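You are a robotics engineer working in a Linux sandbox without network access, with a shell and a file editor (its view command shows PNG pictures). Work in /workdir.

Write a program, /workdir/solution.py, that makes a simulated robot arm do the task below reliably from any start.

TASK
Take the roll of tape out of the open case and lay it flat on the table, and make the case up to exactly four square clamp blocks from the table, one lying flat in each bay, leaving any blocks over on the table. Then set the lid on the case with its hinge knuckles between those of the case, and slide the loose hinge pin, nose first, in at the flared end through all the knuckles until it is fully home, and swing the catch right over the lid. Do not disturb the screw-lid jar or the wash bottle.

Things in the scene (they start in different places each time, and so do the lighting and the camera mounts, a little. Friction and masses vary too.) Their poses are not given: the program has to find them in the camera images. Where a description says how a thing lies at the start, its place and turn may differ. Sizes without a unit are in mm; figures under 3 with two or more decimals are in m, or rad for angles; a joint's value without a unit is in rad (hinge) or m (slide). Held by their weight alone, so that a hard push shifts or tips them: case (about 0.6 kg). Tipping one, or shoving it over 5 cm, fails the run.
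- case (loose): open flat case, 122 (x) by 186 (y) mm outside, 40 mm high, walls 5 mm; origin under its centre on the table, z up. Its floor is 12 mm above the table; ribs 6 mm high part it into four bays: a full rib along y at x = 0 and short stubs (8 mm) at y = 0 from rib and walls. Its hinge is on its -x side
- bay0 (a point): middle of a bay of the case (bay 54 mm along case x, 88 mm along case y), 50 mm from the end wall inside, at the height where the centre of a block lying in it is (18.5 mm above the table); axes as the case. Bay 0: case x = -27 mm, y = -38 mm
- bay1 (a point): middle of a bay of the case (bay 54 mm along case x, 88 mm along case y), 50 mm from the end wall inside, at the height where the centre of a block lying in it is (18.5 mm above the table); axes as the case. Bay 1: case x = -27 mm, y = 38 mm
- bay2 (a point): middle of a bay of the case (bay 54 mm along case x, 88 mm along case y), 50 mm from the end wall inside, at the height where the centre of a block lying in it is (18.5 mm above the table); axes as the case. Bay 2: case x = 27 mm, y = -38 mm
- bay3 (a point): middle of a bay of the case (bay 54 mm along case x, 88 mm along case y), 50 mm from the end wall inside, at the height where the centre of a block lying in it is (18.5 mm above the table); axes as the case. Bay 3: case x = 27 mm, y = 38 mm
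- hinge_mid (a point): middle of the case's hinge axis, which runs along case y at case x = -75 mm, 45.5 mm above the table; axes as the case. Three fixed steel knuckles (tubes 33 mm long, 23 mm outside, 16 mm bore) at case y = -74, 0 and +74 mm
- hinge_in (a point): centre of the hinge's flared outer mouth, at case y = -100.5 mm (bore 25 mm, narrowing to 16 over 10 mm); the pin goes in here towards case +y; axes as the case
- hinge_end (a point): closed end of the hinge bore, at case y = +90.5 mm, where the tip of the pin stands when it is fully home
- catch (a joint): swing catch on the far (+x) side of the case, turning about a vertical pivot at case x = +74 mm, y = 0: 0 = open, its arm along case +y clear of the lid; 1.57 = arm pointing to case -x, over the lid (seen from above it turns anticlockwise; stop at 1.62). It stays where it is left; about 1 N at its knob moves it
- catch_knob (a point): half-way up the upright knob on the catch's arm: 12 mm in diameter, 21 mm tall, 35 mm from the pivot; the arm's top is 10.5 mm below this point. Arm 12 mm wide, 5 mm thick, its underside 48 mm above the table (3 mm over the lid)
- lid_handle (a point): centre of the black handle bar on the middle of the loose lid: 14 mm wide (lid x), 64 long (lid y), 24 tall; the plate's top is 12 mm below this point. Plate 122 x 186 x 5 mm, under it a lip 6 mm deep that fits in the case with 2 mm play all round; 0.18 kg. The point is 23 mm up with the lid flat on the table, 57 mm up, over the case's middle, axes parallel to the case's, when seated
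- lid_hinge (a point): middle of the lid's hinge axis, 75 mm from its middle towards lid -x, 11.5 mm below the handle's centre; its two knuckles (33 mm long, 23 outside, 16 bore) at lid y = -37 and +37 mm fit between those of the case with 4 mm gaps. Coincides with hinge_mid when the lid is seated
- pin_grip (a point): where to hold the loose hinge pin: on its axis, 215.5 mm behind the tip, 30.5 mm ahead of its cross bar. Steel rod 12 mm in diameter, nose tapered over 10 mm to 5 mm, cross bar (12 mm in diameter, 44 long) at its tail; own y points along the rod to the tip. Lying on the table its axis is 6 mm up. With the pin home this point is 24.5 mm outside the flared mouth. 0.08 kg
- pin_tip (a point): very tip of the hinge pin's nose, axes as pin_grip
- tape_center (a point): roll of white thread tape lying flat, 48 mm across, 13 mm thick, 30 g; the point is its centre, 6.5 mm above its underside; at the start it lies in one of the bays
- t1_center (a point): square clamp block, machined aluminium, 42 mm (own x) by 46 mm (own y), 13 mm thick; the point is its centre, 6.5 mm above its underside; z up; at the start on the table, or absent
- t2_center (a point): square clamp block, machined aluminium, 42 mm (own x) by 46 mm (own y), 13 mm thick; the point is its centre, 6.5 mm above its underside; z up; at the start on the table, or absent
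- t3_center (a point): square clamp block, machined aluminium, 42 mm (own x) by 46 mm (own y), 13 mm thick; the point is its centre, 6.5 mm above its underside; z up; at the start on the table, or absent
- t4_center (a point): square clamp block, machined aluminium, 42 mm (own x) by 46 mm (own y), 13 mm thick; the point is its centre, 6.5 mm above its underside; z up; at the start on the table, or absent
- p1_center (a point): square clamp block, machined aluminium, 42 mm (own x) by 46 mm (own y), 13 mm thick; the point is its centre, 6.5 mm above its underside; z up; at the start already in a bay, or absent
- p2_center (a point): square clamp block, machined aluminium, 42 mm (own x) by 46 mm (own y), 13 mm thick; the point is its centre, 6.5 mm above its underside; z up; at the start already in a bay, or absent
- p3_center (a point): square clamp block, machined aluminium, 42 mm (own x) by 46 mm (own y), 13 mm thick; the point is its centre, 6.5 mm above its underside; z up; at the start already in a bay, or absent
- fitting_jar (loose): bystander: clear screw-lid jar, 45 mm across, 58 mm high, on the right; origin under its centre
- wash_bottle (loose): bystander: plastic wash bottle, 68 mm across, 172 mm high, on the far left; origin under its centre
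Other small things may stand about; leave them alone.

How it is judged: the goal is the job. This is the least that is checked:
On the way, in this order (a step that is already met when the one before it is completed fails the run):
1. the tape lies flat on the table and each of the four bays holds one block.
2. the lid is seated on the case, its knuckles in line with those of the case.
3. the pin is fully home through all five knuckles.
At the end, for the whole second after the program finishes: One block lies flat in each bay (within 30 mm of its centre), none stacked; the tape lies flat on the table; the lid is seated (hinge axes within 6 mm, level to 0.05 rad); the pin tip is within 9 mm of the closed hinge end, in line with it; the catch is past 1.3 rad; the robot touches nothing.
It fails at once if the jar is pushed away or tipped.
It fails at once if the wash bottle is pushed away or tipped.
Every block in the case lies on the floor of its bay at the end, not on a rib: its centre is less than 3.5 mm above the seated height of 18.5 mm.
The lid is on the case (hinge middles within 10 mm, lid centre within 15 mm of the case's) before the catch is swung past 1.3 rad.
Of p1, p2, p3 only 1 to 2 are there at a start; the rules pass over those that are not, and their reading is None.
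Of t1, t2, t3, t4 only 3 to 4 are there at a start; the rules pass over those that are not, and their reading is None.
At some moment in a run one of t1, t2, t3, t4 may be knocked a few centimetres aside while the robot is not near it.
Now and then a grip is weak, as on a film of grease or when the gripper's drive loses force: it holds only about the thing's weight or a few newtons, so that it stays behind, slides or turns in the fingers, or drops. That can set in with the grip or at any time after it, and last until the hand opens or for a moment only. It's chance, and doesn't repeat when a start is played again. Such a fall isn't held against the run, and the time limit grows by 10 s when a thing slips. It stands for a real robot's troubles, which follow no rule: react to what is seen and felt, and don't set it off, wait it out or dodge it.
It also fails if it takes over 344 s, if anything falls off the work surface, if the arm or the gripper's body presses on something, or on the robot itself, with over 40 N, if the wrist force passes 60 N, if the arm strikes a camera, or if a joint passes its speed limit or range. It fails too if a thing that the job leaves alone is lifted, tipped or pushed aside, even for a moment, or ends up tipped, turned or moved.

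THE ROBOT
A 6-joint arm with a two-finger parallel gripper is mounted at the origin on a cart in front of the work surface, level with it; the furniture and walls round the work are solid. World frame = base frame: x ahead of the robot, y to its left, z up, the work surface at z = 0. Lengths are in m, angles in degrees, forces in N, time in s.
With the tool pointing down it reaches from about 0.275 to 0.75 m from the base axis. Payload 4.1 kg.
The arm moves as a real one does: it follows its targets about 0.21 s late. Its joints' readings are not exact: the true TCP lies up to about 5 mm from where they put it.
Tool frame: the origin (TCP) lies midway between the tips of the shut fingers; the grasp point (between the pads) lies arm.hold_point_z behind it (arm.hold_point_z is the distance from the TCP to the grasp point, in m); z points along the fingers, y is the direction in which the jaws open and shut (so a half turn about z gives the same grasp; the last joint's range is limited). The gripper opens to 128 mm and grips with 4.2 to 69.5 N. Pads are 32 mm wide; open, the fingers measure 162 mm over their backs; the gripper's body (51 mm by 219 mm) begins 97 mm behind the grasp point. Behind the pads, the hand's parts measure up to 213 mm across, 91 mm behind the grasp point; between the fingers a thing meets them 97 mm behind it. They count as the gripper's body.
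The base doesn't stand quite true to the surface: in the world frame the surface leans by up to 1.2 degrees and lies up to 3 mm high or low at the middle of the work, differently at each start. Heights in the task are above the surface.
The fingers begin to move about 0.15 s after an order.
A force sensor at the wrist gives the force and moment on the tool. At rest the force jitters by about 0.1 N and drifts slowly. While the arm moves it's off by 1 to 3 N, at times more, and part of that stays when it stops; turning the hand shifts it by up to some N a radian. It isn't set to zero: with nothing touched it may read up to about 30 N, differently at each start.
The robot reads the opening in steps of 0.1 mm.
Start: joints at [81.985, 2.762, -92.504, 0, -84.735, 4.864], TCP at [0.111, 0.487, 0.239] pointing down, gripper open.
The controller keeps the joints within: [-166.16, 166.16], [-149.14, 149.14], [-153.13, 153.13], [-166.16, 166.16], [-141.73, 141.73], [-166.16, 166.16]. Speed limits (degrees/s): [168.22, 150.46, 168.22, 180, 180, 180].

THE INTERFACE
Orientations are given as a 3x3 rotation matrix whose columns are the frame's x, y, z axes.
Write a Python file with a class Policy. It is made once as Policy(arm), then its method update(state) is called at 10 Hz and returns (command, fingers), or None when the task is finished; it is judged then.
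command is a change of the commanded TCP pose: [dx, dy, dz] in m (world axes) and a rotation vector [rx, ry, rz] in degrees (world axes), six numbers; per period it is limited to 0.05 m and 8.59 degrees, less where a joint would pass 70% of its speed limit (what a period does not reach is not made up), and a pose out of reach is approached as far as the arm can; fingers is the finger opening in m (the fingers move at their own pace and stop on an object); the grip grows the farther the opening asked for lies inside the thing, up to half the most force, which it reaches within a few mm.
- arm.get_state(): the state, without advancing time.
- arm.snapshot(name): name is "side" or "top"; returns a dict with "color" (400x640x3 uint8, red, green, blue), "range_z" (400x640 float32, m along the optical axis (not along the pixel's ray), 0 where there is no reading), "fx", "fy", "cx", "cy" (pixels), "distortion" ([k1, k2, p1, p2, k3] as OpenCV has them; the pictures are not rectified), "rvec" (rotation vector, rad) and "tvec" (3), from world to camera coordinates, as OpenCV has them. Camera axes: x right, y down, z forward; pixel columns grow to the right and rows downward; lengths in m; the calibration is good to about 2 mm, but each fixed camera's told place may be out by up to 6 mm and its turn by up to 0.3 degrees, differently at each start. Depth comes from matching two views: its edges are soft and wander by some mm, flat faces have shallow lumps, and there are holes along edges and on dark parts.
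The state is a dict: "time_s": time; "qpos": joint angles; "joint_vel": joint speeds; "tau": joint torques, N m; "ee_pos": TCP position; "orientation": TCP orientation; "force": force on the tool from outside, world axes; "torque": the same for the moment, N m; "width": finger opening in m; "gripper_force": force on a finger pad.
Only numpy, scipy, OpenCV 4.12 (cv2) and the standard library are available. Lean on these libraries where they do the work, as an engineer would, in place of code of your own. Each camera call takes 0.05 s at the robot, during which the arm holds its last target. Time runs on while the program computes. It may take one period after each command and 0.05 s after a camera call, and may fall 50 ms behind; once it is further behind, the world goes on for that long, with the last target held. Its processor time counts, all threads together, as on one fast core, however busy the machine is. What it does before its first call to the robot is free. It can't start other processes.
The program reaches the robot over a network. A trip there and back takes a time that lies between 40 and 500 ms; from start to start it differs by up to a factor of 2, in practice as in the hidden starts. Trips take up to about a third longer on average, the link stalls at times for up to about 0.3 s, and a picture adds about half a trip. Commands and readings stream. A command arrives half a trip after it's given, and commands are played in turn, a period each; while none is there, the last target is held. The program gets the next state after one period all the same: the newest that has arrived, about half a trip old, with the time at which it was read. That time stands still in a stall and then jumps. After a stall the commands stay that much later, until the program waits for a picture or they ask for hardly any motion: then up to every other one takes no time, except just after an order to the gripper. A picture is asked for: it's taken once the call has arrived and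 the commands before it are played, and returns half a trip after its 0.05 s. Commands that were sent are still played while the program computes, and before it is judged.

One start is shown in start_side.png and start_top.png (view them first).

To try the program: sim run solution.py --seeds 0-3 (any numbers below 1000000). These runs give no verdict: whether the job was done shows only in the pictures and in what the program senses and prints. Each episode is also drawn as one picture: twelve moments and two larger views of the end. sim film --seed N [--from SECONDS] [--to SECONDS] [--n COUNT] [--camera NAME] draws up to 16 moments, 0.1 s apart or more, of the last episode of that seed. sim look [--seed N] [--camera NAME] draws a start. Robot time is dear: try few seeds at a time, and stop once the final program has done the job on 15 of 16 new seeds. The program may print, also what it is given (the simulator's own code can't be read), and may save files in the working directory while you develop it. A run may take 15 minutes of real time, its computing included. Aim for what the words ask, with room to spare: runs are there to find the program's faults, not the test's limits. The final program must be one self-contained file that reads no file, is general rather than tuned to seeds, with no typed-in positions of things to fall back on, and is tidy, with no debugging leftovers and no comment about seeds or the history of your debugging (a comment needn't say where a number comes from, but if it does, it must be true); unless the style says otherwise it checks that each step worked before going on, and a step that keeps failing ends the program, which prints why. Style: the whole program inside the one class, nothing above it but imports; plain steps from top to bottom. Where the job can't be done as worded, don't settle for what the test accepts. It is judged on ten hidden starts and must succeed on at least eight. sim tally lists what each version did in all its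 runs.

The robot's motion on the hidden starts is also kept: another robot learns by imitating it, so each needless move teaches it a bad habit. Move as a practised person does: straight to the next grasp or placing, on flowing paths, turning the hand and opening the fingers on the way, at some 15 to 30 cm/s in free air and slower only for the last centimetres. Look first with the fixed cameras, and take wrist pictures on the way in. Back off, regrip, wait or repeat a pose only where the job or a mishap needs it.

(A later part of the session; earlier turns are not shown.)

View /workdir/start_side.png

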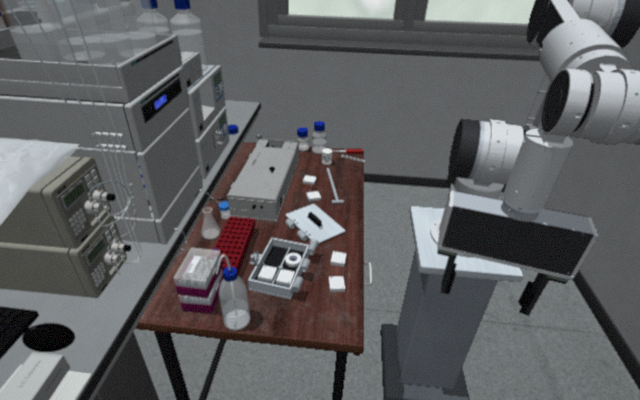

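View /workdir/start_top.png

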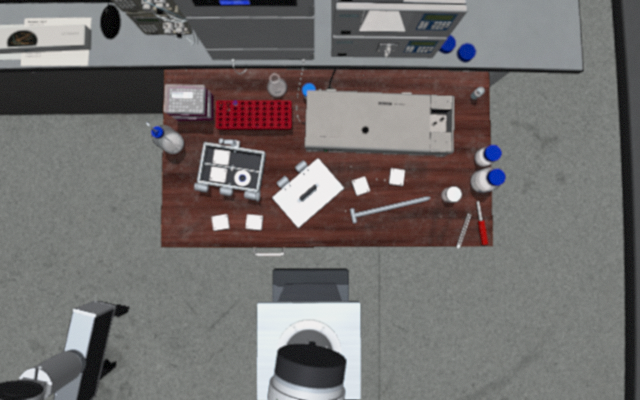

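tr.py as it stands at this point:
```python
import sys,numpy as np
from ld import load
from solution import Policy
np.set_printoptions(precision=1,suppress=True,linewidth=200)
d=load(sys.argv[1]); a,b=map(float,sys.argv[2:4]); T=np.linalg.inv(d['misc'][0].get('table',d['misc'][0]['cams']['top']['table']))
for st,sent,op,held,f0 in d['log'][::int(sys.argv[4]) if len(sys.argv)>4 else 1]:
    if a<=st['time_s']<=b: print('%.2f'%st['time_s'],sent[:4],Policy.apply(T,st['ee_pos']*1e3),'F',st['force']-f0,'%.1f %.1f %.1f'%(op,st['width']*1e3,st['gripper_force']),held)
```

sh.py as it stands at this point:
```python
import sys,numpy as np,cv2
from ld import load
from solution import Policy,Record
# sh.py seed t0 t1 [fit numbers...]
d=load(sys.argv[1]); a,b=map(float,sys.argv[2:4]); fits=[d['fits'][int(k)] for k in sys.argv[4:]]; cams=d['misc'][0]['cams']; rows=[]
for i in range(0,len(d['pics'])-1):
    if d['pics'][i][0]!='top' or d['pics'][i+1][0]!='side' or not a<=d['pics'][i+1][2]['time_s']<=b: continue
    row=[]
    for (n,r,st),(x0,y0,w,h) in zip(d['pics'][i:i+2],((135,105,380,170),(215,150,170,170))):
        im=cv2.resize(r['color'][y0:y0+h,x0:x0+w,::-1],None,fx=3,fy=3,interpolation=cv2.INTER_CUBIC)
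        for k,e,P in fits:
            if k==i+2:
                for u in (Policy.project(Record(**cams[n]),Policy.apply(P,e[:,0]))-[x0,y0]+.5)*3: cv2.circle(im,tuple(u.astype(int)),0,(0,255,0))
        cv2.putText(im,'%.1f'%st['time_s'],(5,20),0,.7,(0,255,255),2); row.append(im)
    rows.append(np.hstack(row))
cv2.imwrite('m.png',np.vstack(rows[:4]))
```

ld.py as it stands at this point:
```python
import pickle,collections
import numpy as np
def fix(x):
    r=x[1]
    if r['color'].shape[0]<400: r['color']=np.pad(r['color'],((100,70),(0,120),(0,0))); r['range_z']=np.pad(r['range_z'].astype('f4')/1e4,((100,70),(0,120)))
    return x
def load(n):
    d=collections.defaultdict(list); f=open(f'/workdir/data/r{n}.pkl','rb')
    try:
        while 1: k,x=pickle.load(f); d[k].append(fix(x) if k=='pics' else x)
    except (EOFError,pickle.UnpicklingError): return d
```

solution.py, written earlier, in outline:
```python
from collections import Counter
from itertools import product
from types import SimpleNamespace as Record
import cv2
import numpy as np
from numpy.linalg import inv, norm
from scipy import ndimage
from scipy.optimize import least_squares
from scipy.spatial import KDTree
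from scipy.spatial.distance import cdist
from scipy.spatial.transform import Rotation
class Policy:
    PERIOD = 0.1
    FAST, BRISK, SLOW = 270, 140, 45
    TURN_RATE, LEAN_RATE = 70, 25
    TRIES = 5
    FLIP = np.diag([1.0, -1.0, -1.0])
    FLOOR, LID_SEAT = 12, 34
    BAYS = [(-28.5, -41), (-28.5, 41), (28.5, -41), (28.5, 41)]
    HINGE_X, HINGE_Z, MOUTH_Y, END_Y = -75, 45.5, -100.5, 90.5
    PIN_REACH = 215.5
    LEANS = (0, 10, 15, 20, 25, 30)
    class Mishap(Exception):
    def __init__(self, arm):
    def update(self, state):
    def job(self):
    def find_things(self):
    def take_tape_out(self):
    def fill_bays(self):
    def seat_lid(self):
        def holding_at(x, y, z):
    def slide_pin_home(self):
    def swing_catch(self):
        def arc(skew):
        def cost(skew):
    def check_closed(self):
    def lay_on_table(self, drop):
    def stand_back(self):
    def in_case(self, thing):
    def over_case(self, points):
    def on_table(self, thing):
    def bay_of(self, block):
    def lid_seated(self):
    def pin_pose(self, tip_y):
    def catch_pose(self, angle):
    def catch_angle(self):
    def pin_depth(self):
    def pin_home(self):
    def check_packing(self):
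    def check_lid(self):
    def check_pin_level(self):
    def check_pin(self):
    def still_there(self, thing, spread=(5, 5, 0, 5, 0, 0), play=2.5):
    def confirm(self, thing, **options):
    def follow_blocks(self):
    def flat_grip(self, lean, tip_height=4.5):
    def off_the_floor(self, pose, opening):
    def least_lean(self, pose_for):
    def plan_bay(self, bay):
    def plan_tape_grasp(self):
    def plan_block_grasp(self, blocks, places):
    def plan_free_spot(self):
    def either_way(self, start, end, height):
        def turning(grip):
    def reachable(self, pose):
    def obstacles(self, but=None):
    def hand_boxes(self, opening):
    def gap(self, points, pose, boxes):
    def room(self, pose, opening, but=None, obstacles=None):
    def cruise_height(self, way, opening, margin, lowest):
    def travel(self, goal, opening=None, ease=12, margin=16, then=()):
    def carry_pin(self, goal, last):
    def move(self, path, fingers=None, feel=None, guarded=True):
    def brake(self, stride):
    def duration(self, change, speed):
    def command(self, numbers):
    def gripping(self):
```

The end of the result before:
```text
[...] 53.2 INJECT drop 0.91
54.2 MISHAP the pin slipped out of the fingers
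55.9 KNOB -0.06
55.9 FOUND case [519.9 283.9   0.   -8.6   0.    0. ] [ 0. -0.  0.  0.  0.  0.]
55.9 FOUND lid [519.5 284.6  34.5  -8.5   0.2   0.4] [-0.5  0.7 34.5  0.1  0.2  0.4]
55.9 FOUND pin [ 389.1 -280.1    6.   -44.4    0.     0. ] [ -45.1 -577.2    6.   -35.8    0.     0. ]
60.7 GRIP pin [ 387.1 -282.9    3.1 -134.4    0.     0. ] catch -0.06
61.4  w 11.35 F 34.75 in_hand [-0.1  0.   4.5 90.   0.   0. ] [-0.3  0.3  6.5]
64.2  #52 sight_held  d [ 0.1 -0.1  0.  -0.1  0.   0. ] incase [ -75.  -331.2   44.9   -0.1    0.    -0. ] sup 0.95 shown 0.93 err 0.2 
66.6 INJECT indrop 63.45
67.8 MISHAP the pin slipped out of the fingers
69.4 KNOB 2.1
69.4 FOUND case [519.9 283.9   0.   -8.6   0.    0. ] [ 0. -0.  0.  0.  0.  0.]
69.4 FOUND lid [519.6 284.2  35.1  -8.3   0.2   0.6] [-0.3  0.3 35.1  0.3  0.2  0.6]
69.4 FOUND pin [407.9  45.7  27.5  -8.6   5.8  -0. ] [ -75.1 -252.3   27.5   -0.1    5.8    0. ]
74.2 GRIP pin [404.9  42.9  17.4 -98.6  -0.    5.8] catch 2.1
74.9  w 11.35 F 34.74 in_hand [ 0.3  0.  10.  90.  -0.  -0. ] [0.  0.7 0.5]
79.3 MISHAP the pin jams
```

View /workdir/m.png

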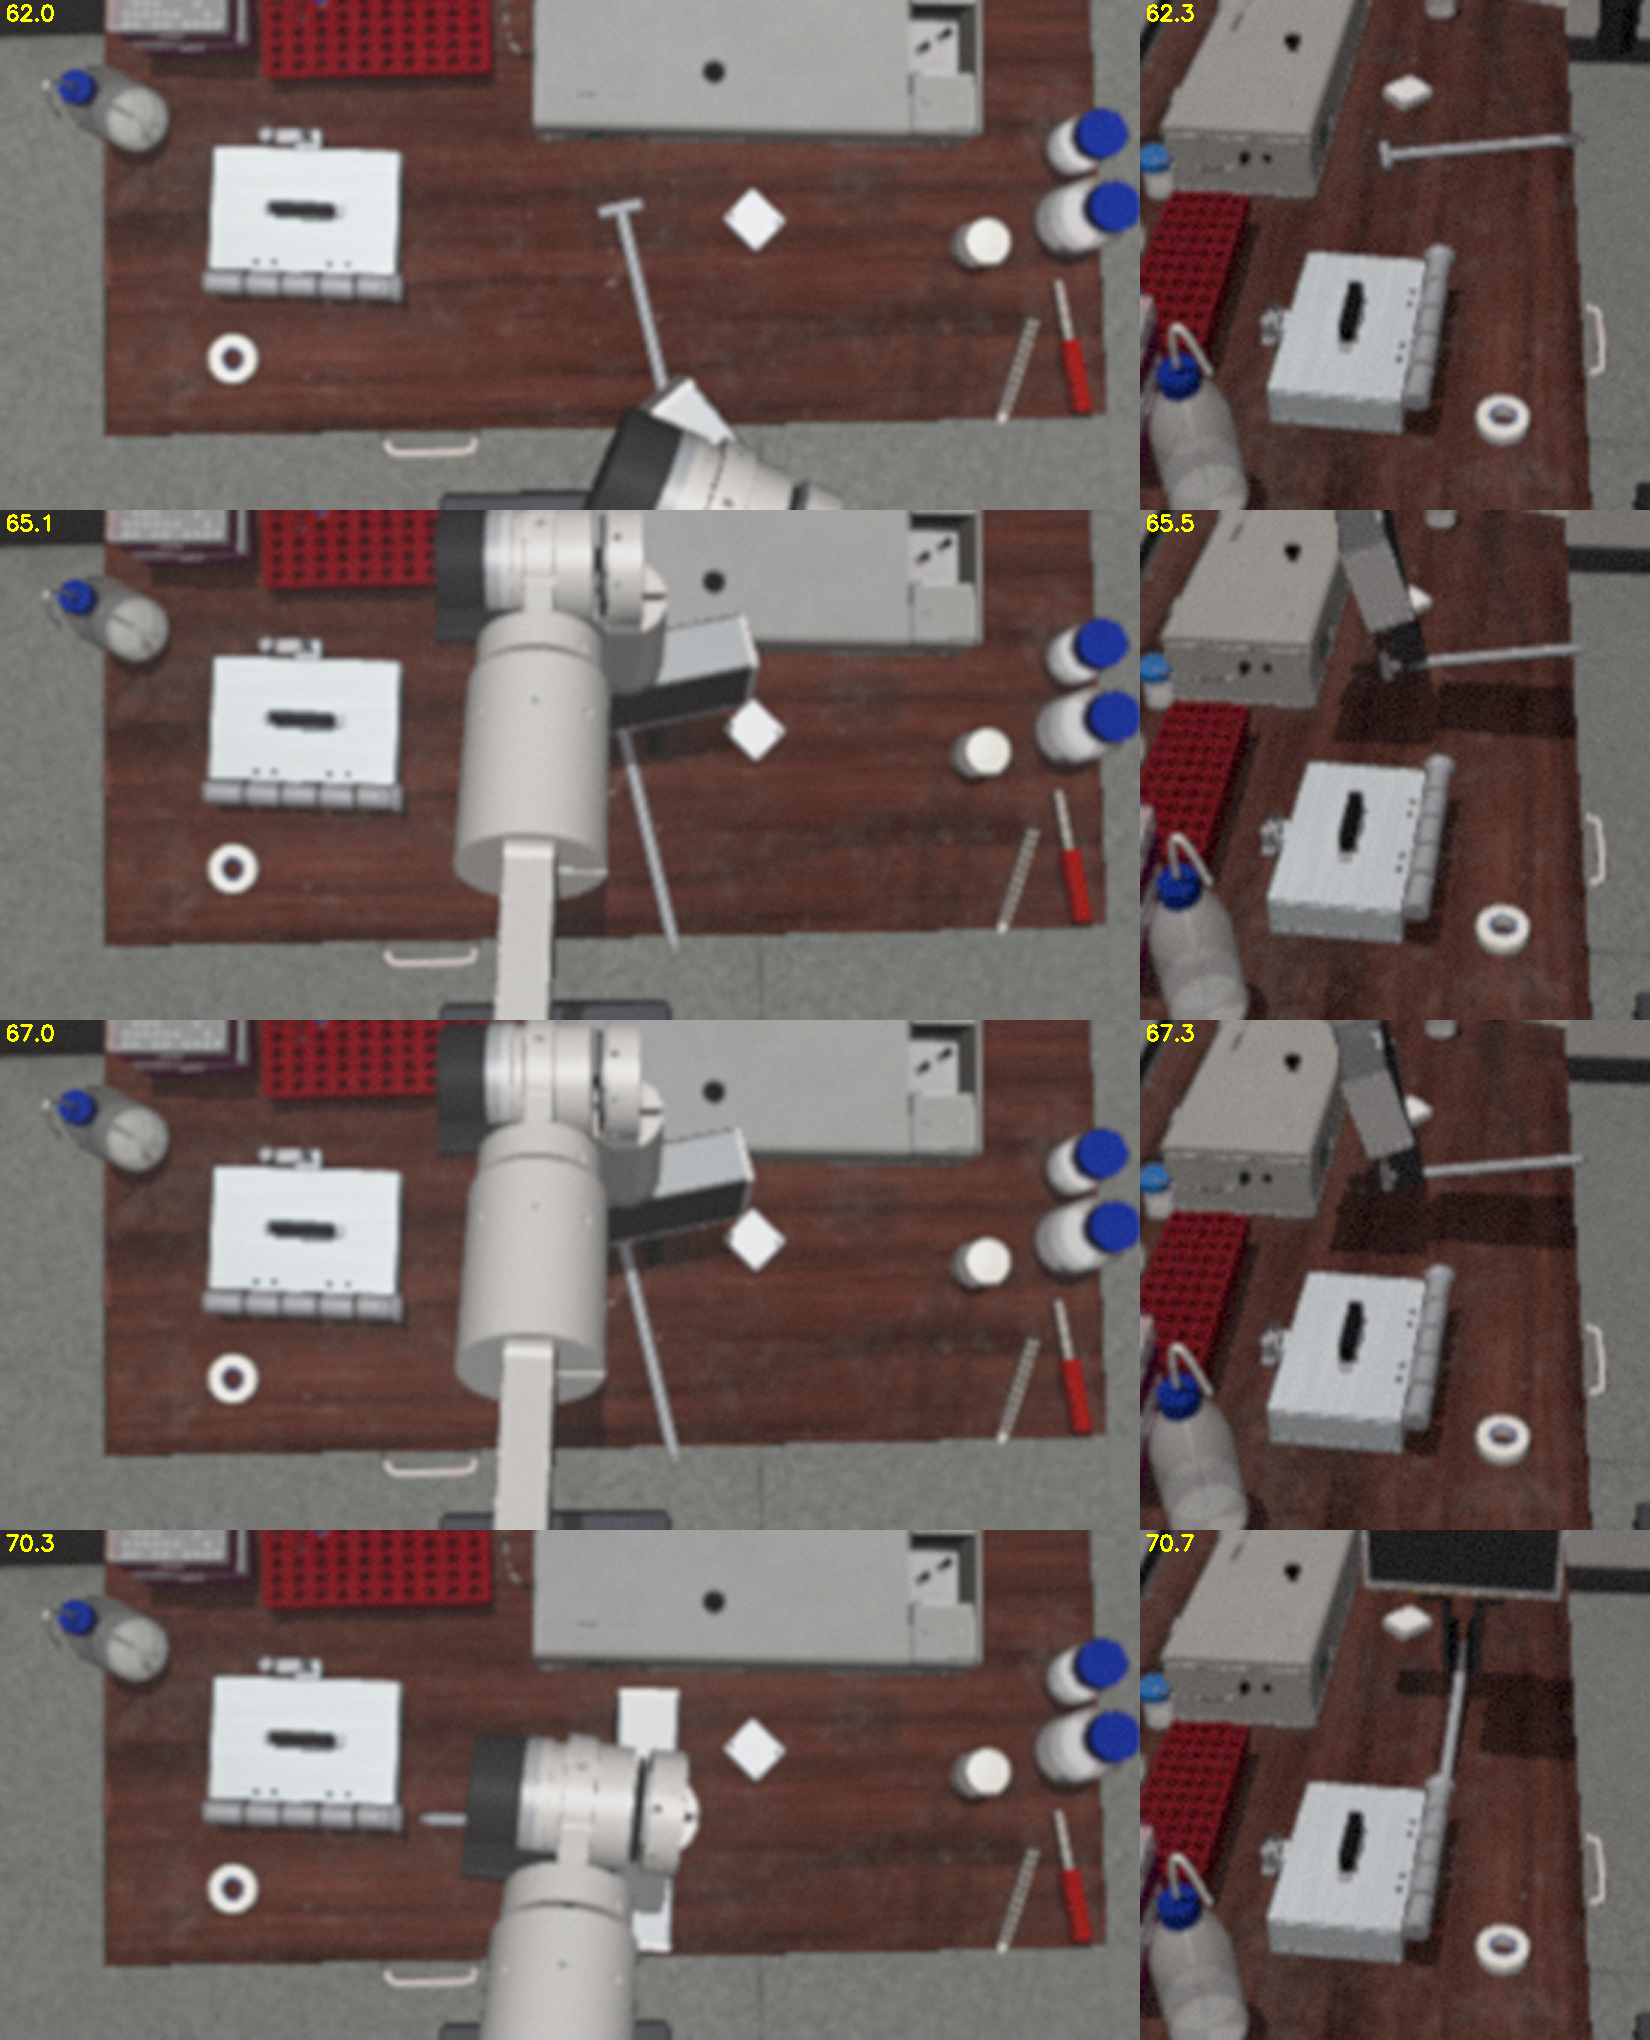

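```bash
cd /workdir && tail -18 data/r18.txt; python3 tr.py 18 74.8 80.5; sed -n 10,26p data/r18.txt; python3 sh.py 18 69 80
```

View /workdir/m.png

```text
69.4 FOUND tape [580.3 114.9   0.   -0.2   0.    0. ] [  85.  -158.1    0.     8.4    0.     0. ]
69.4 FOUND block [ 477.5 -406.4    0.    29.1    0.     0. ] [  61.2 -688.8    0.    37.7    0.     0. ]
69.4 FOUND block [553.7 318.2  12.  170.1   0.    0. ] [ 28.3  39.   12.  178.7   0.    0. ]
69.4 FOUND block [499.5 331.   12.  171.8   0.    0. ] [ -27.2   43.6   12.  -179.6    0.     0. ]
69.4 FOUND block [489.3 250.9  12.  172.2   0.    0. ] [ -25.4  -37.2   12.  -179.2    0.     0. ]
69.4 FOUND block [538.2 242.7  12.  -99.7   0.    0. ] [ 24.2 -38.   12.  -91.1   0.    0. ]
69.4  #53 still_there block d [0.3 0.3 0.  0.1 0.  0. ] incase [  61.3 -688.4    0.    37.8    0.     0. ] sup 1.0 shown 2.0 err 0.19 
73.1  #54 sight_hand  d [-1.9 -0.5  1.  -0.4  0.  -0. ] incase [ -75.7 -249.3   40.7  -90.4   -0.     5.8] sup 0.88 shown 0.83 err 0.21 [0.4 0.5 0.5]
73.1  #55 follow_case  d [-0.   0.1  0.   0.4  0.   0. ] incase [-0.   0.1 34.   0.4  0.   0. ] sup 0.96 shown 1.94 err 0.19 
73.1  #56 still_there lid d [-0.3  0.2  1.  -0.   0.1  0.8] incase [-0.3  0.3 35.   0.3  0.1  0.8] sup 0.96 shown 1.93 err 0.15 
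74.2 GRIP pin [404.9  42.9  17.4 -98.6  -0.    5.8] catch 2.1
74.9  #57 sight_hand  d [-1.1 -0.5  0.2 -0.5  0.  -0. ] incase [ -75.7 -250.1   17.9  -90.6   -0.     5.8] sup 0.93 shown 0.83 err 0.19 [0.4 0.5 0.5]
74.9  w 11.35 F 34.74 in_hand [ 0.3  0.  10.  90.  -0.  -0. ] [0.  0.7 0.5]
76.8  #58 sight_hand  d [-0.5 -0.7 -0.5 -0.5  0.  -0. ] incase [ -76.3 -243.2   18.   -90.6   -0.1    5.4] sup 0.93 shown 0.85 err 0.18 [0.4 0.4 0.4]
76.8  #59 follow_case  d [ 0.2 -0.5  0.   0.5  0.   0. ] incase [ 0.2 -0.5 34.   0.5  0.   0. ] sup 0.94 shown 1.95 err 0.27 
79.3  #60 sight_hand  d [ 0.1 -0.8  0.  -0.3  0.   0. ] incase [ -76.2 -201.7   24.8  -90.4   -0.     3.4] sup 0.93 shown 0.85 err 0.21 [0.4 0.4 0.4]
79.3  #61 follow_case  d [ 5.7 37.4  0.  -5.   0.   0. ] incase [ 5.7 37.4 34.  -5.   0.   0. ] sup 0.94 shown 1.93 err 0.17 
79.3 MISHAP the pin jams
75.05 [405.   43.7  17.6 -98.6] [404.9  43.   17.4] F [-0.1  0.6  0.3] 4.0 11.3 34.7 pin
75.15 [405.3  45.8  17.9 -98.6] [404.9  43.   17.4] F [-0.1  0.6  0.5] 4.0 11.3 34.7 pin
75.24 [405.9  49.6  18.4 -98.6] [404.9  43.   17.4] F [-0.1  0.6  0.5] 4.0 11.3 34.7 pin
75.35 [406.7  54.7  19.2 -98.6] [404.9  43.   17.4] F [-0.2  0.7  0.4] 4.0 11.3 34.7 pin
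75.45 [407.6  60.5  20.  -98.6] [404.9  43.   17.4] F [-0.4 -0.9  0.5] 4.0 11.3 34.7 pin
75.55 [408.4  66.4  20.8 -98.6] [404.7  43.9  17.3] F [-0.4 -2.1  0.2] 4.0 11.3 34.7 pin
75.65 [409.3  72.3  21.7 -98.6] [404.9  46.1  17.4] F [-0.5 -2.1  1.1] 4.0 11.3 34.7 pin
75.75 [405.8  50.2  18.2 -98.7] [405.8  50.2  18.2] F [-0.8 -2.1  1. ] 4.0 11.3 34.7 pin
75.85 [405.7  50.1  18.2 -98.7] [406.9  55.4  19.2] F [-0.3  0.   0.4] 4.0 11.3 34.7 pin
76.94 [405.8  50.8  18.3 -98.7] [405.7  50.1  18.2] F [ 0.1 -0.3  0.1] 4.0 11.3 34.7 pin
77.05 [406.1  52.9  18.6 -98.7] [405.7  50.2  18.2] F [ 0.2 -0.2  0.2] 4.0 11.3 34.7 pin
77.15 [406.7  56.7  19.2 -98.7] [405.8  50.2  18.2] F [-0.1 -0.2  0.3] 4.0 11.3 34.7 pin
77.23 [407.5  61.9  19.9 -98.7] [405.8  50.2  18.2] F [-0.1 -0.2  0.3] 4.0 11.3 34.7 pin
77.34 [408.4  67.6  20.8 -98.7] [405.8  50.6  18.2] F [ 0.  -0.5  0.2] 4.0 11.3 34.7 pin
77.45 [409.3  73.5  21.7 -98.7] [406.   52.1  18.3] F [-0.7 -0.5  0.8] 4.0 11.3 34.7 pin
77.54 [410.2  79.4  22.6 -98.7] [406.5  54.   18.7] F [-0.3 -0.8  1. ] 4.0 11.3 34.7 pin
77.65 [411.1  85.2  23.4 -98.7] [407.2  58.2  19.3] F [-0.6 -0.8  1.4] 4.0 11.3 34.7 pin
77.75 [412.   91.1  24.3 -98.7] [408.   63.   20.1] F [-0.4 -0.3  2.2] 4.0 11.3 34.7 pin
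77.85 [412.9  97.   25.2 -98.7] [408.7  68.4  20.9] F [-1.5 -1.5  1.6] 4.0 11.3 34.7 pin
77.94 [413.8 102.8  26.1 -98.7] [409.4  73.6  21.6] F [-1.2 -1.3  1.2] 4.0 11.3 34.7 pin
78.04 [414.7 108.7  27.  -98.7] [410.2  79.4  22.4] F [-1.3 -1.3  2. ] 4.0 11.3 34.7 pin
78.15 [415.6 114.6  27.8 -98.7] [411.2  85.7  23.4] F [-0.9 -1.3  1.4] 4.0 11.3 34.7 pin
78.25 [412.2  91.5  24.3 -98.7] [412.2  91.5  24.3] F [-0.7 -1.6  1.9] 4.0 11.3 34.8 pin
78.33 [412.2  91.5  24.1 -98.7] [413.   96.3  25. ] F [-0.8 -1.2  2.1] 4.0 11.3 34.8 pin
79.45 [412.2  91.5  23.3 -98.7] [412.2  91.6  24.2] F [-0.  -0.2 -0. ] 4.0 11.3 34.8 pin
79.54 [412.2  91.5  20.8 -98.7] [412.2  91.6  24.2] F [ 0.  -0.1  0.1] 4.0 11.3 34.8 pin
79.65 [412.2  91.5  16.3 -98.7] [412.2  91.6  24.2] F [-0.  -0.3  0.2] 4.0 11.3 34.8 pin
79.75 [412.2  91.5  10.3 -98.7] [412.2  91.6  24.2] F [-0.1 -0.2  0.2] 4.0 11.3 34.8 pin
79.85 [412.1  91.5   4.5 -98.7] [412.5  91.7  24.1] F [-0.2 -0.1  0.2] 4.0 11.3 34.8 pin
79.95 [412.1  91.5   0.5 -98.7] [413.2  91.9  23.3] F [-0.4  0.5  1.3] 4.0 11.3 34.7 pin
80.05 [412.1  91.5  -1.4 -98.7] [413.4  92.1  20.7] F [-1.3  0.7  4.2] 4.0 11.3 34.7 pin
80.15 [412.1  91.5  -1.9 -98.7] [413.2  92.   16. ] F [-1.2  0.5  5.9] 4.0 11.3 34.8 pin
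80.24 [412.1  91.5  -2.  -98.7] [412.9  91.8  10.8] F [-0.1 -0.8  9.6] 4.0 11.3 34.8 pin
0.0 FOUND block [ 477.5 -406.4    0.    29.1    0.     0. ] [  61.7 -688.8    0.    37.7    0.     0. ]
0.0 FOUND block [490.3 250.7  12.   -6.9   0.    0. ] [-24.3 -37.2  12.    1.7   0.    0. ]
4.8  #2 sight_hand  d [-0.6  0.2  0.5 -0.2  0.   0. ] incase [-27.1  36.4  63.3  -0.2   0.   -0.1] sup 0.99 shown 0.36 err 0.15 [0.3 0.7 0.8]
6.2 GRIP tape [495.7 321.3  14.9  -8.6   0.    0. ] catch 1.0
7.0  #3 sight_hand  d [ 0.4  0.3 -0.7 -0.3  0.   0. ] incase [-25.9  36.3  17.2  -0.3   0.   -0. ] sup 0.96 shown 0.34 err 0.16 [0.4 0.7 1. ]
7.0  w 46.1 F 34.75 in_hand [-0.2  0.  -5.2  8.6  0.   0. ] [-0.3  0.   7.2]
9.6 RELEASE [577.  110.    3.9  -8.6   0.    0. ] w 46.45 F 22.39 short 0
10.4  #4 sight_hand  d [ 0.3  1.2 -2.2 -0.7  0.   0. ] incase [  86.1 -159.5    4.    -0.7    0.    -0. ] sup 0.8 shown 0.55 err 0.13 [0.4 0.8 1.2]
10.4  force [0. 0. 0.]
10.4  #5 still_there block d [ 0.1  0.1  0.  -0.3  0.   0. ] incase [   7.9 -209.1    0.   134.9    0.     0. ] sup 0.76 shown 2.0 err 0.55 
10.4  #6 still_there block d [-0.   4.2  0.   0.9  0.   0. ] incase [-124.1  -86.2    0.   104.5    0.     0. ] sup 0.03 shown 1.0 err 0.01 
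10.4 MISHAP a block is not where it was left
13.1 FOUND case [520.  283.9   0.   -8.7   0.    0. ] [0. 0. 0. 0. 0. 0.]
13.1 FOUND lid [ 494.9 -109.2    0.    97.5    0.     0. ] [  34.3 -392.4    0.   106.1    0.     0. ]
13.1 FOUND pin [ 403.2 -384.8    6.   -50.9    0.     0. ] [ -14.8 -678.6    6.   -42.2    0.     0. ]
13.1 FOUND tape [580.3 114.9   0.   -0.2   0.    0. ] [  85.1 -158.     0.     8.5    0.     0. ]
13.1 FOUND block [496.5  76.    0.  126.6   0.    0. ] [   8.1 -209.     0.   135.2    0.     0. ]
```

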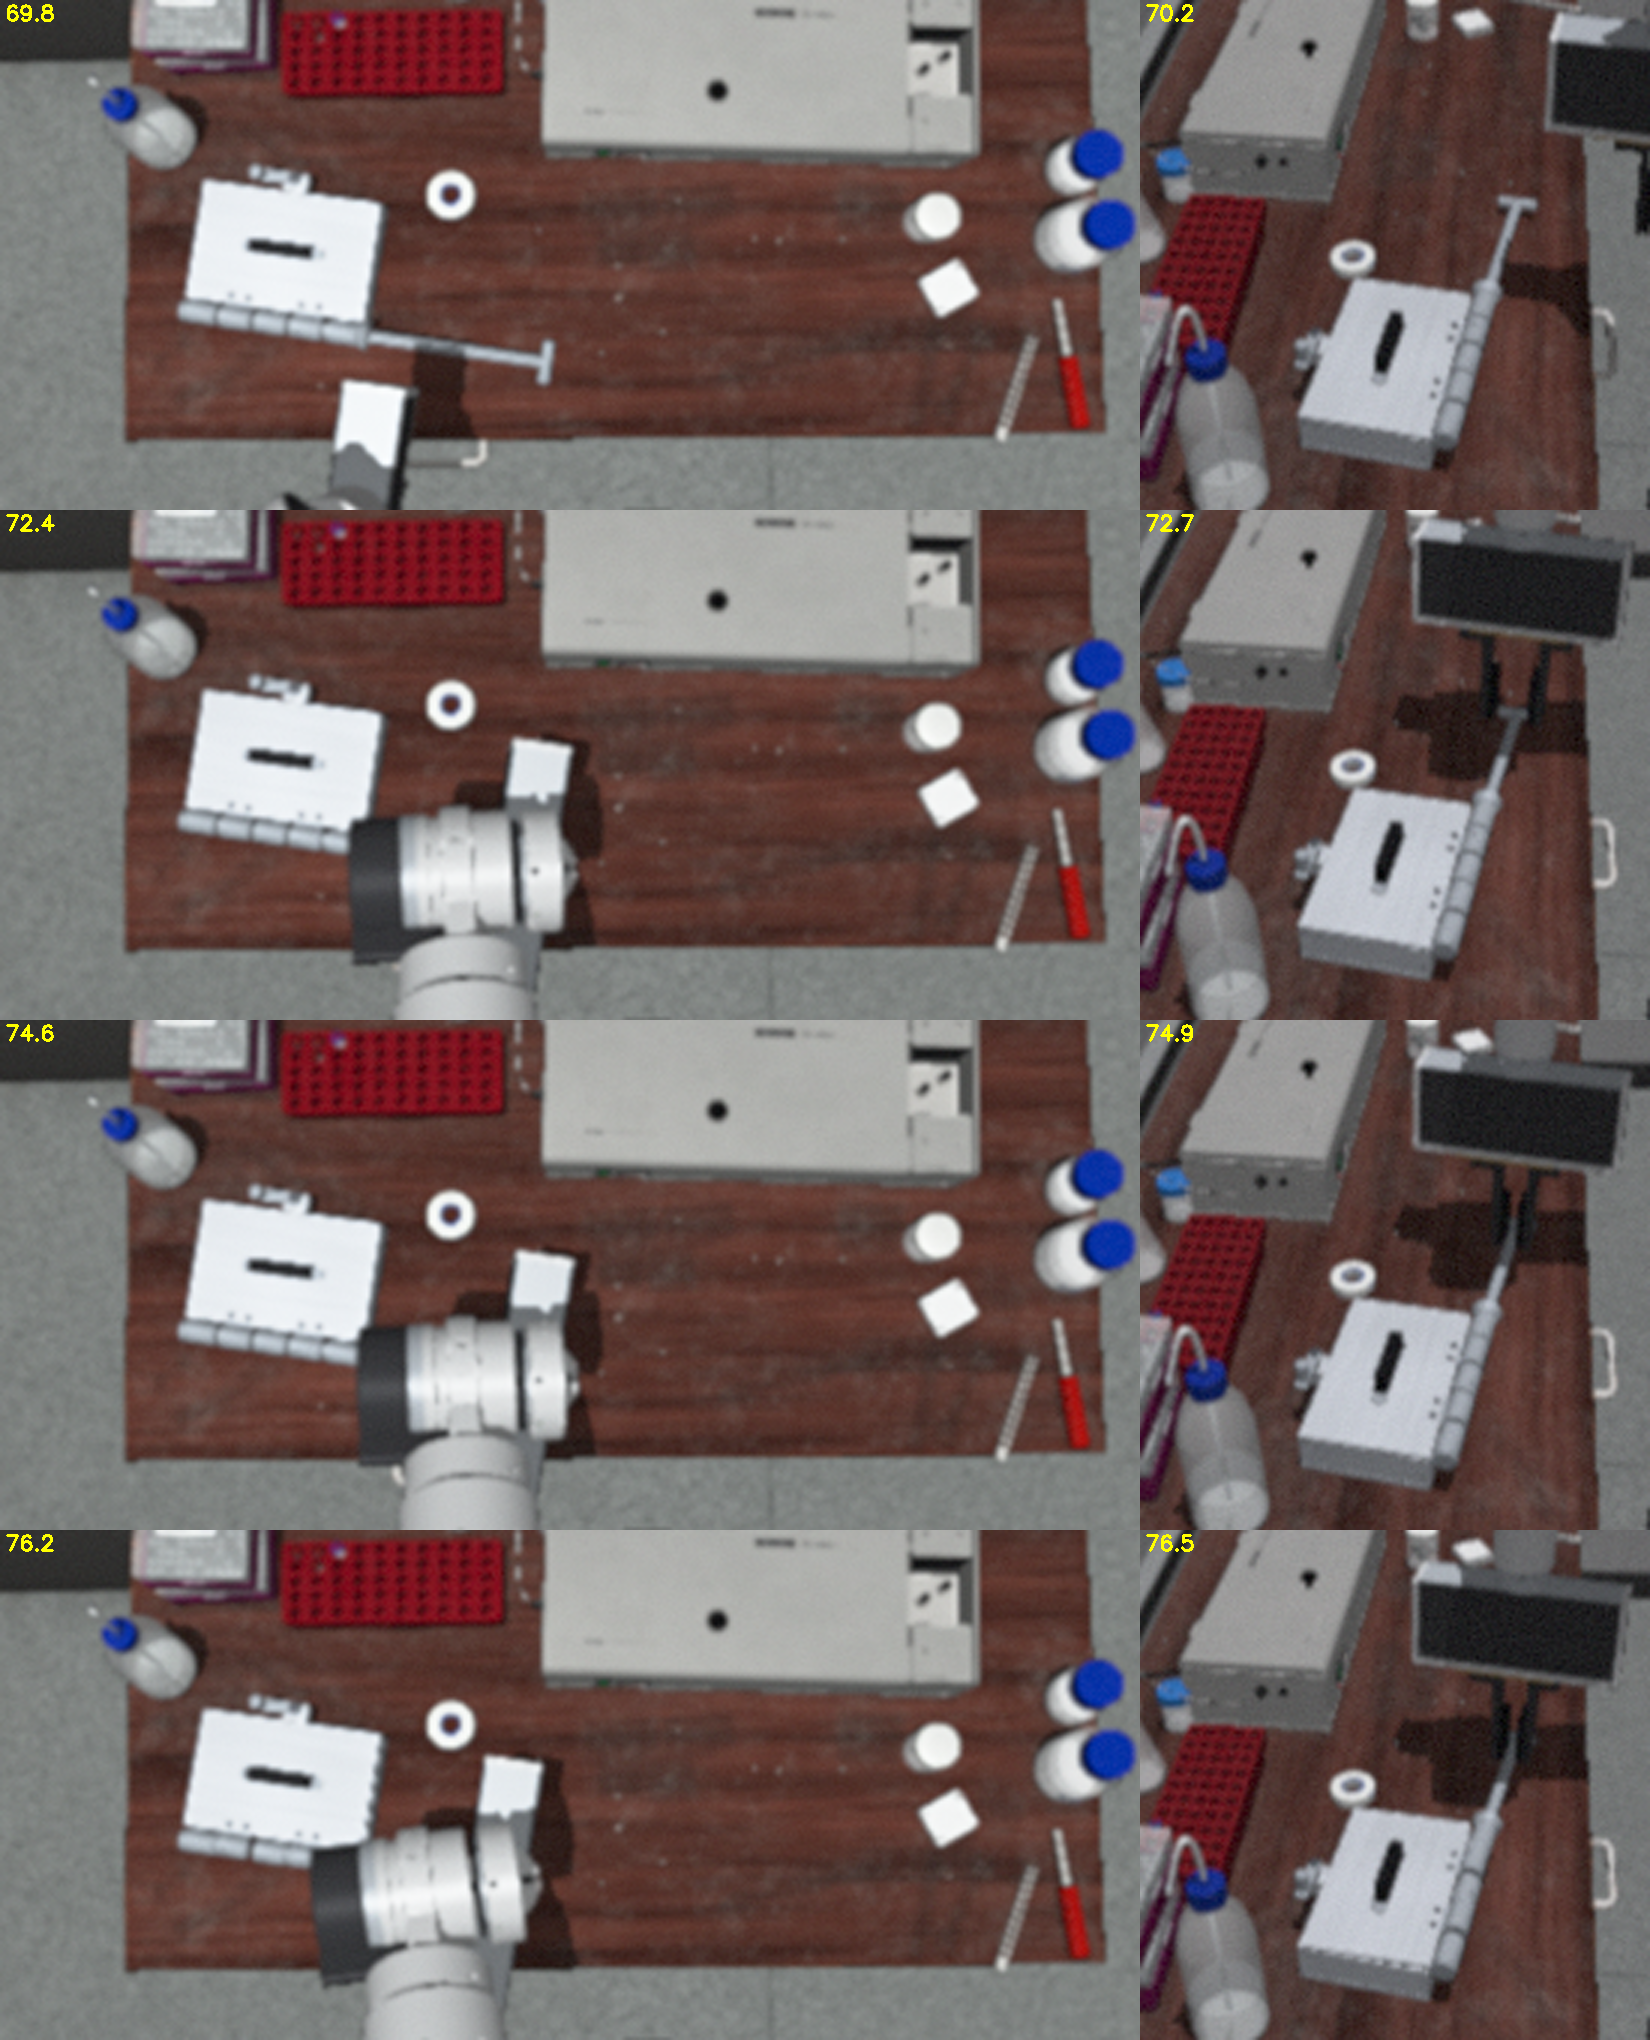

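```bash
cd /workdir && sed -n '/^12.2/,/^27/p' data/r8.txt | cut -c1-170; python3 - <<'P'
from ld import load
import cv2,re,numpy as np
from solution import Policy,Record
rows=[]
d=load(8); cams=d['misc'][0]['cams']
for l in d['txt']:
    if 'sight_hand' in l and 18<float(l.split()[0])<24:
        k,e,P=d['fits'][int(re.search(r'#(\d+)',l)[1])]; row=[]
        for (n,r,st) in d['pics'][k-2:k]:
            u=Policy.project(Record(**cams[n]),Policy.apply(P,e[:,0])); c=u.mean(0).astype(int); x0,y0=c[0]-55,max(c[1]-55,100)
            im=cv2.resize(r['color'][y0:y0+110,x0:x0+110,::-1],None,fx=5,fy=5,interpolation=cv2.INTER_CUBIC)
            for q in (u-[x0,y0]+.5)*5: cv2.circle(im,tuple(q.astype(int)),1,(0,255,0))
            row.append(im)
        rows.append(row)
d=load(18)
for row,t in zip(rows,(10.1,13.5)):
    r=min((x for x in d['pics'] if x[0]=='top'),key=lambda x:abs(x[2]['time_s']-t))[1]
    row.append(cv2.resize(r['color'][160:270,200:310,::-1],None,fx=5,fy=5,interpolation=cv2.INTER_CUBIC))
cv2.imwrite('m.png',np.vstack([np.hstack(r) for r in rows]))
P
```

View /workdir/m.png

```text
12.2 GRIP block [374.7 349.4  -1.7   7.6   0.    0. ] catch 3.0
13.1  #6 sight_hand  d [-0.8  0.1 -1.  -0.3  0.   0. ] incase [-140.5  156.7    3.6    1.5    0.    -0. ] sup 0.89 shown 0.34 err 0.27 [0.3 0.7 1. ]
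13.1  w 41.77 F 34.64 in_hand [ 0.5  0.  -4.  90.   0.   0. ] [0.4 0.4 1.1]
13.1  #7 follow_case  d [ 0. -0.  0.  0.  0.  0.] incase [ 0. -0.  0.  0.  0.  0.] sup 0.96 shown 2.0 err 0.2 
13.1  #8 confirm tape d [ 0.7  1.  -0.   0.   0.   0. ] incase [-52.4 180.2   0.   -6.    0.   -0. ] sup 1.0 shown 2.0 err 0.17 
13.1  #9 confirm block d [-0.6 -0.5  0.  -0.2  0.   0. ] incase [-25.2 -38.9  12.   -1.2   0.    0. ] sup 0.92 shown 2.0 err 0.33 
15.6 RELEASE [496.3 245.8  10.1   5.9   0.    0. ] w 42.0 F 16.7 short 0
16.5  #10 sight_hand  d [ 3.6  0.3  0.9 -4.4  0.   0. ] incase [-25.3  41.3  17.4  -4.4  -0.   -0. ] sup 0.71 shown 0.31 err 0.46 [0.4 0.7 1.2]
16.5  force [0. 0. 0.]
16.5  #11 confirm block d [-0.4  0.   0.  -0.3  0.   0. ] incase [-124.5  -61.5    0.   101.     0.     0. ] sup 0.87 shown 2.0 err 0.27 
18.8 GRIP block [410.3 134.   -2.1  17.2   0.    0. ] catch 3.0
19.7  #12 sight_hand  d [-4.2  1.6 -2.8  0.1  0.   0. ] incase [-128.7  -60.4    2.    11.5    0.    -0. ] sup 0.88 shown 0.44 err 0.2 [0.4 0.9 1. ]
19.7  w 41.77 F 34.75 in_hand [ 3.3  0.  -2.9 90.   0.   0. ] [-1.1  0.1  5.6]
19.7  #13 follow_case  d [-0.  -0.1  0.   0.   0.   0. ] incase [-0.  -0.1  0.   0.   0.   0. ] sup 0.94 shown 1.95 err 0.21 
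19.7  #14 confirm tape d [ 0.7  1.1  0.   0.   0.  -0. ] incase [-52.4 180.3   0.   -6.    0.   -0. ] sup 1.0 shown 2.0 err 0.15 
19.7  #15 confirm block d [ 0.4  1.4  0.  -1.5  0.   0. ] incase [-28.7  41.5  12.   88.5  -0.    0. ] sup 0.93 shown 2.0 err 0.21 
19.7  #16 confirm block d [0.  0.1 0.  0.1 0.  0. ] incase [-25.2 -38.8  12.   -1.1   0.    0. ] sup 0.92 shown 2.0 err 0.32 
22.1 RELEASE [558.1 169.4   9.3   5.9   0.    0. ] w 41.89 F 14.58 short 0
22.9  #17 sight_hand  d [-1.4 -0.5 -3.8 -0.9  0.   0. ] incase [ 23.9 -41.5  11.5  -0.9  -0.    0. ] sup 0.71 shown 0.32 err 0.36 [0.5 0.8 2.8]
22.9  force [0. 0. 0.]
22.9  #18 confirm block d [ 0.3 -0.2  0.   0.2  0.   0. ] incase [ -54.1 -390.6    0.   108.4    0.     0. ] sup 1.0 shown 2.0 err 0.16 
25.7 GRIP block [ 518.6 -187.     0.1  -65.9    0.     0. ] catch 3.0
26.7  #19 sight_hand  d [ 2.1 -1.6  0.5 -0.7  0.   0. ] incase [ -54.7 -393.5    5.4  -72.5    0.    -0. ] sup 0.91 shown 0.79 err 0.3 [0.4 0.7 0.6]
26.7  w 45.63 F 34.75 in_hand [  -1.8    0.    -4.9 -180.     0.     0. ] [-0.1  1.6  6.2]
26.7  #20 follow_case  d [ 0.  -0.1  0.   0.   0.   0. ] incase [ 0.  -0.1  0.   0.   0.   0. ] sup 0.95 shown 2.0 err 0.2 
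26.7  #21 confirm tape d [ 0.7  1.1 -0.  -0.   0.   0. ] incase [-52.4 180.3   0.   -6.    0.   -0. ] sup 1.0 shown 2.0 err 0.14 
26.7  #22 confirm block d [ 0.  -0.   0.   0.5  0.   0. ] incase [-28.6  41.5  12.   89.   -0.    0. ] sup 0.97 shown 2.0 err 0.23 
26.7  #23 confirm block d [ 0.4  1.6 -0.   0.3  0.   0. ] incase [ 26.2 -40.8  12.   90.3   0.    0. ] sup 0.92 shown 2.0 err 0.19 
26.7  #24 confirm block d [-0.5  0.   0.   0.1  0.   0. ] incase [-25.6 -38.8  12.   -1.    0.    0. ] sup 0.97 shown 2.0 err 0.18 
30.0 RELEASE [554.5 251.9  11.3   5.9   0.    0. ] w 45.86 F 16.99 short 0
31.2  #25 sight_hand  d [-2.5 -0.6 -1.1 -0.4  0.   0. ] incase [27.8 40.3 16.2 -0.4 -0.   0. ] sup 0.93 shown 0.32 err 0.29 [0.4 0.7 1.3]
31.2  force [0. 0. 0.]
34.1 GRIP lid [499.5 -25.9  12.2  87.5   0.    0. ] catch 3.0
34.9  #26 sight_hand  d [ 0.7 -0.   0.6 -0.5  0.   0. ] incase [ -56.3 -229.4   18.    81.1   -0.    -0. ] sup 0.91 shown 0.87 err 0.31 [0.4 0.4 0.4]
34.9  w 13.81 F 34.75 in_hand [ -0.5   0.  -17.4 -90.    0.    0. ] [-0.1  0.5  4.2]
34.9  #27 follow_case  d [ 0.1 -0.2  0.   0.1  0.   0. ] incase [ 0.1 -0.2  0.   0.1  0.   0. ] sup 0.93 shown 1.7 err 0.23 
34.9  #28 confirm tape d [ 0.7  1.1 -0.  -0.   0.   0. ] incase [-52.4 180.3   0.   -6.    0.   -0. ] sup 1.0 shown 2.0 err 0.14 
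34.9  #29 confirm block d [-0.1  0.3  0.  -0.2  0.   0. ] incase [ 27.5  40.5  12.  179.8   0.   -0. ] sup 1.0 shown 2.0 err 0.22 
34.9  #30 confirm block d [ 0.   0.1  0.  -0.2  0.   0. ] incase [-28.7  41.5  12.   88.8  -0.    0. ] sup 0.93 shown 2.0 err 0.22 
34.9  #31 confirm block d [ 0.4 -0.   0.  -0.3  0.   0. ] incase [ 26.2 -40.4  12.   89.9   0.    0. ] sup 0.89 shown 1.61 err 0.19 
34.9  #32 confirm block d [-0.1  0.2  0.  -0.6  0.   0. ] incase [-25.7 -38.6  12.   -1.7   0.    0. ] sup 0.98 shown 1.53 err 0.23 
38.7  #33 sight_hand  d [-0.4  1.   0.1 -0.2  0.   0. ] incase [-0.7 -6.9 78.7 89.8  0.  -0. ] sup 0.91 shown 0.92 err 0.23 [0.3 0.3 0.4]
38.7  #34 sight_held  d [-0.6  0.  -1.  -0.3 -0.1  0. ] incase [-0.8 -7.2 60.2 -0.3 -0.1  0. ] sup 0.97 shown 1.41 err 0.21 
40.6 RELEASE [531.1 208.9  47.1  96.2  -0.   -0.1] w 13.92 F 14.4 short 0
41.5  #35 sight_hand  d [-0.   1.1 -0.2 -0.2  0.   0. ] incase [-0.3  0.4 52.9 90.1 -0.  -0.1] sup 0.93 shown 0.91 err 0.21 [0.3 0.4 0.4]
41.5  force [0. 0. 0.]
46.2  #36 sight_hand  d [ 0.   0.3  0.3 -0.3  0.   0. ] incase [-168.3 -538.2   24.    75.9    0.     0. ] sup 0.96 shown 0.72 err 0.22 [0.4 1.1 0.7]
46.2  #37 follow_case  d [-0.3  0.1  0.   0.1  0.   0. ] incase [-0.3  0.1 34.   0.1  0.   0. ] sup 0.96 shown 2.0 err 0.19 
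46.2  #38 confirm lid d [-0.   0.1  0.2  0.   0.2  0. ] incase [-0.4  0.2 34.2  0.1  0.2  0. ] sup 0.96 shown 2.0 err 0.18 
47.3 GRIP pin [ 421.8 -343.1   -3.2   82.     0.     0. ] catch 3.0
48.2  #39 sight_hand  d [-0.1 -0.  -0.1 -0.   0.   0. ] incase [-167.8 -538.6    1.9   76.1   -0.     0. ] sup 0.9 shown 0.7 err 0.29 [0.4 1.4 0.8]
48.2  w 11.23 F 34.75 in_hand [  0.    0.    4.4 -90.    0.    0. ] [0.1 0.6 6.6]
51.0  #40 sight_hand  d [-2.  -0.4 -0.5 -0.3  0.   0. ] incase [ -74.6 -332.1   40.5   89.7    0.    -0. ] sup 0.92 shown 0.82 err 0.34 [0.4 0.6 0.5]
51.0  #41 sight_held  d [ 0.2  0.3  0.  -0.2  0.   0. ] incase [ -74.6 -330.6   45.1   -0.2    0.     0. ] sup 0.98 shown 1.15 err 0.14 
56.2 RELEASE [470.7  74.9  36.1  96.1  -0.    0. ] w 11.23 F 34.75 short 1.06
57.1  #42 sight_hand  d [ 0.4 -0.3  0.2 -0.4  0.   0. ] incase [ -74.7 -125.5   41.4   89.8   -0.    -0. ] sup 0.97 shown 0.89 err 0.15 [0.3 0.4 0.4]
57.1  force [0. 0. 0.]
57.1  #43 follow_case  d [ 0.   0.8  0.  -0.1  0.   0. ] incase [ 0.   0.8 34.  -0.1  0.   0. ] sup 0.93 shown 1.36 err 0.26 
57.1  #44 check_pin  d [-0.2  1.6  0.   0.   0.  -0. ] incase [ -74.9 -123.9   45.7    0.     0.    -0. ] sup 1.0 shown 0.54 err 0.05 
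59.4 GRIP catch [599.4 251.   53.   68.9   0.    0. ] catch 3.0
60.3  #45 sight_hand  d [-0.5  0.3 -0.2 -0.1  0.   0. ] incase [72.  34.4 59.2 62.9 -0.   0. ] sup 0.94 shown 0.83 err 0.28 [0.4 0.4 0.4]
60.3  w 11.0 F 34.75 in_hand [-30.1 -17.6 -58.9 -60.    0.    0. ] [-0.7  0.2  4.4]
62.8 RELEASE [570.1 212.8  53.1 155.9   0.    0. ] w 11.23 F 20.36 short 0
63.6  #46 sight_hand  d [-0.1 -0.4 -0.8 -0.6  0.   0. ] incase [ 39.4   0.2  57.9 149.4  -0.    0. ] sup 0.95 shown 0.75 err 0.22 [0.3 0.6 0.6]
63.6  force [0. 0. 0.]
66.2  #47 sight_hand  d [-0.5 -1.3 -0.8 -0.5  0.   0. ] incase [ 10.5   0.6 138.1 149.5  -0.    0. ] sup 0.99 shown 0.75 err 0.24 [0.3 0.6 0.5]
66.2  #48 follow_case  d [-0.1  0.5  0.  -0.1  0.   0. ] incase [-0.1  0.5 34.  -0.1  0.   0. ] sup 0.96 shown 1.72 err 0.22 
66.2  #49 confirm lid d [-0.   0.2  0.5 -0.   0.1  0.1] incase [-0.2  0.7 34.5 -0.1  0.1  0.1] sup 0.96 shown 1.72 err 0.21 
66.2 KNOB 95.9
66.2  #50 follow_case  d [-0.1  0.5  0.  -0.1  0.   0. ] incase [-0.1  0.5 34.  -0.1  0.   0. ] sup 0.96 shown 1.72 err 0.22 
66.2  #51 check_pin  d [-0.4  1.5  0.   0.   0.  -0. ] incase [ -75.  -123.9   45.7    0.     0.    -0. ] sup 1.0 shown 1.0 err 0.08
```

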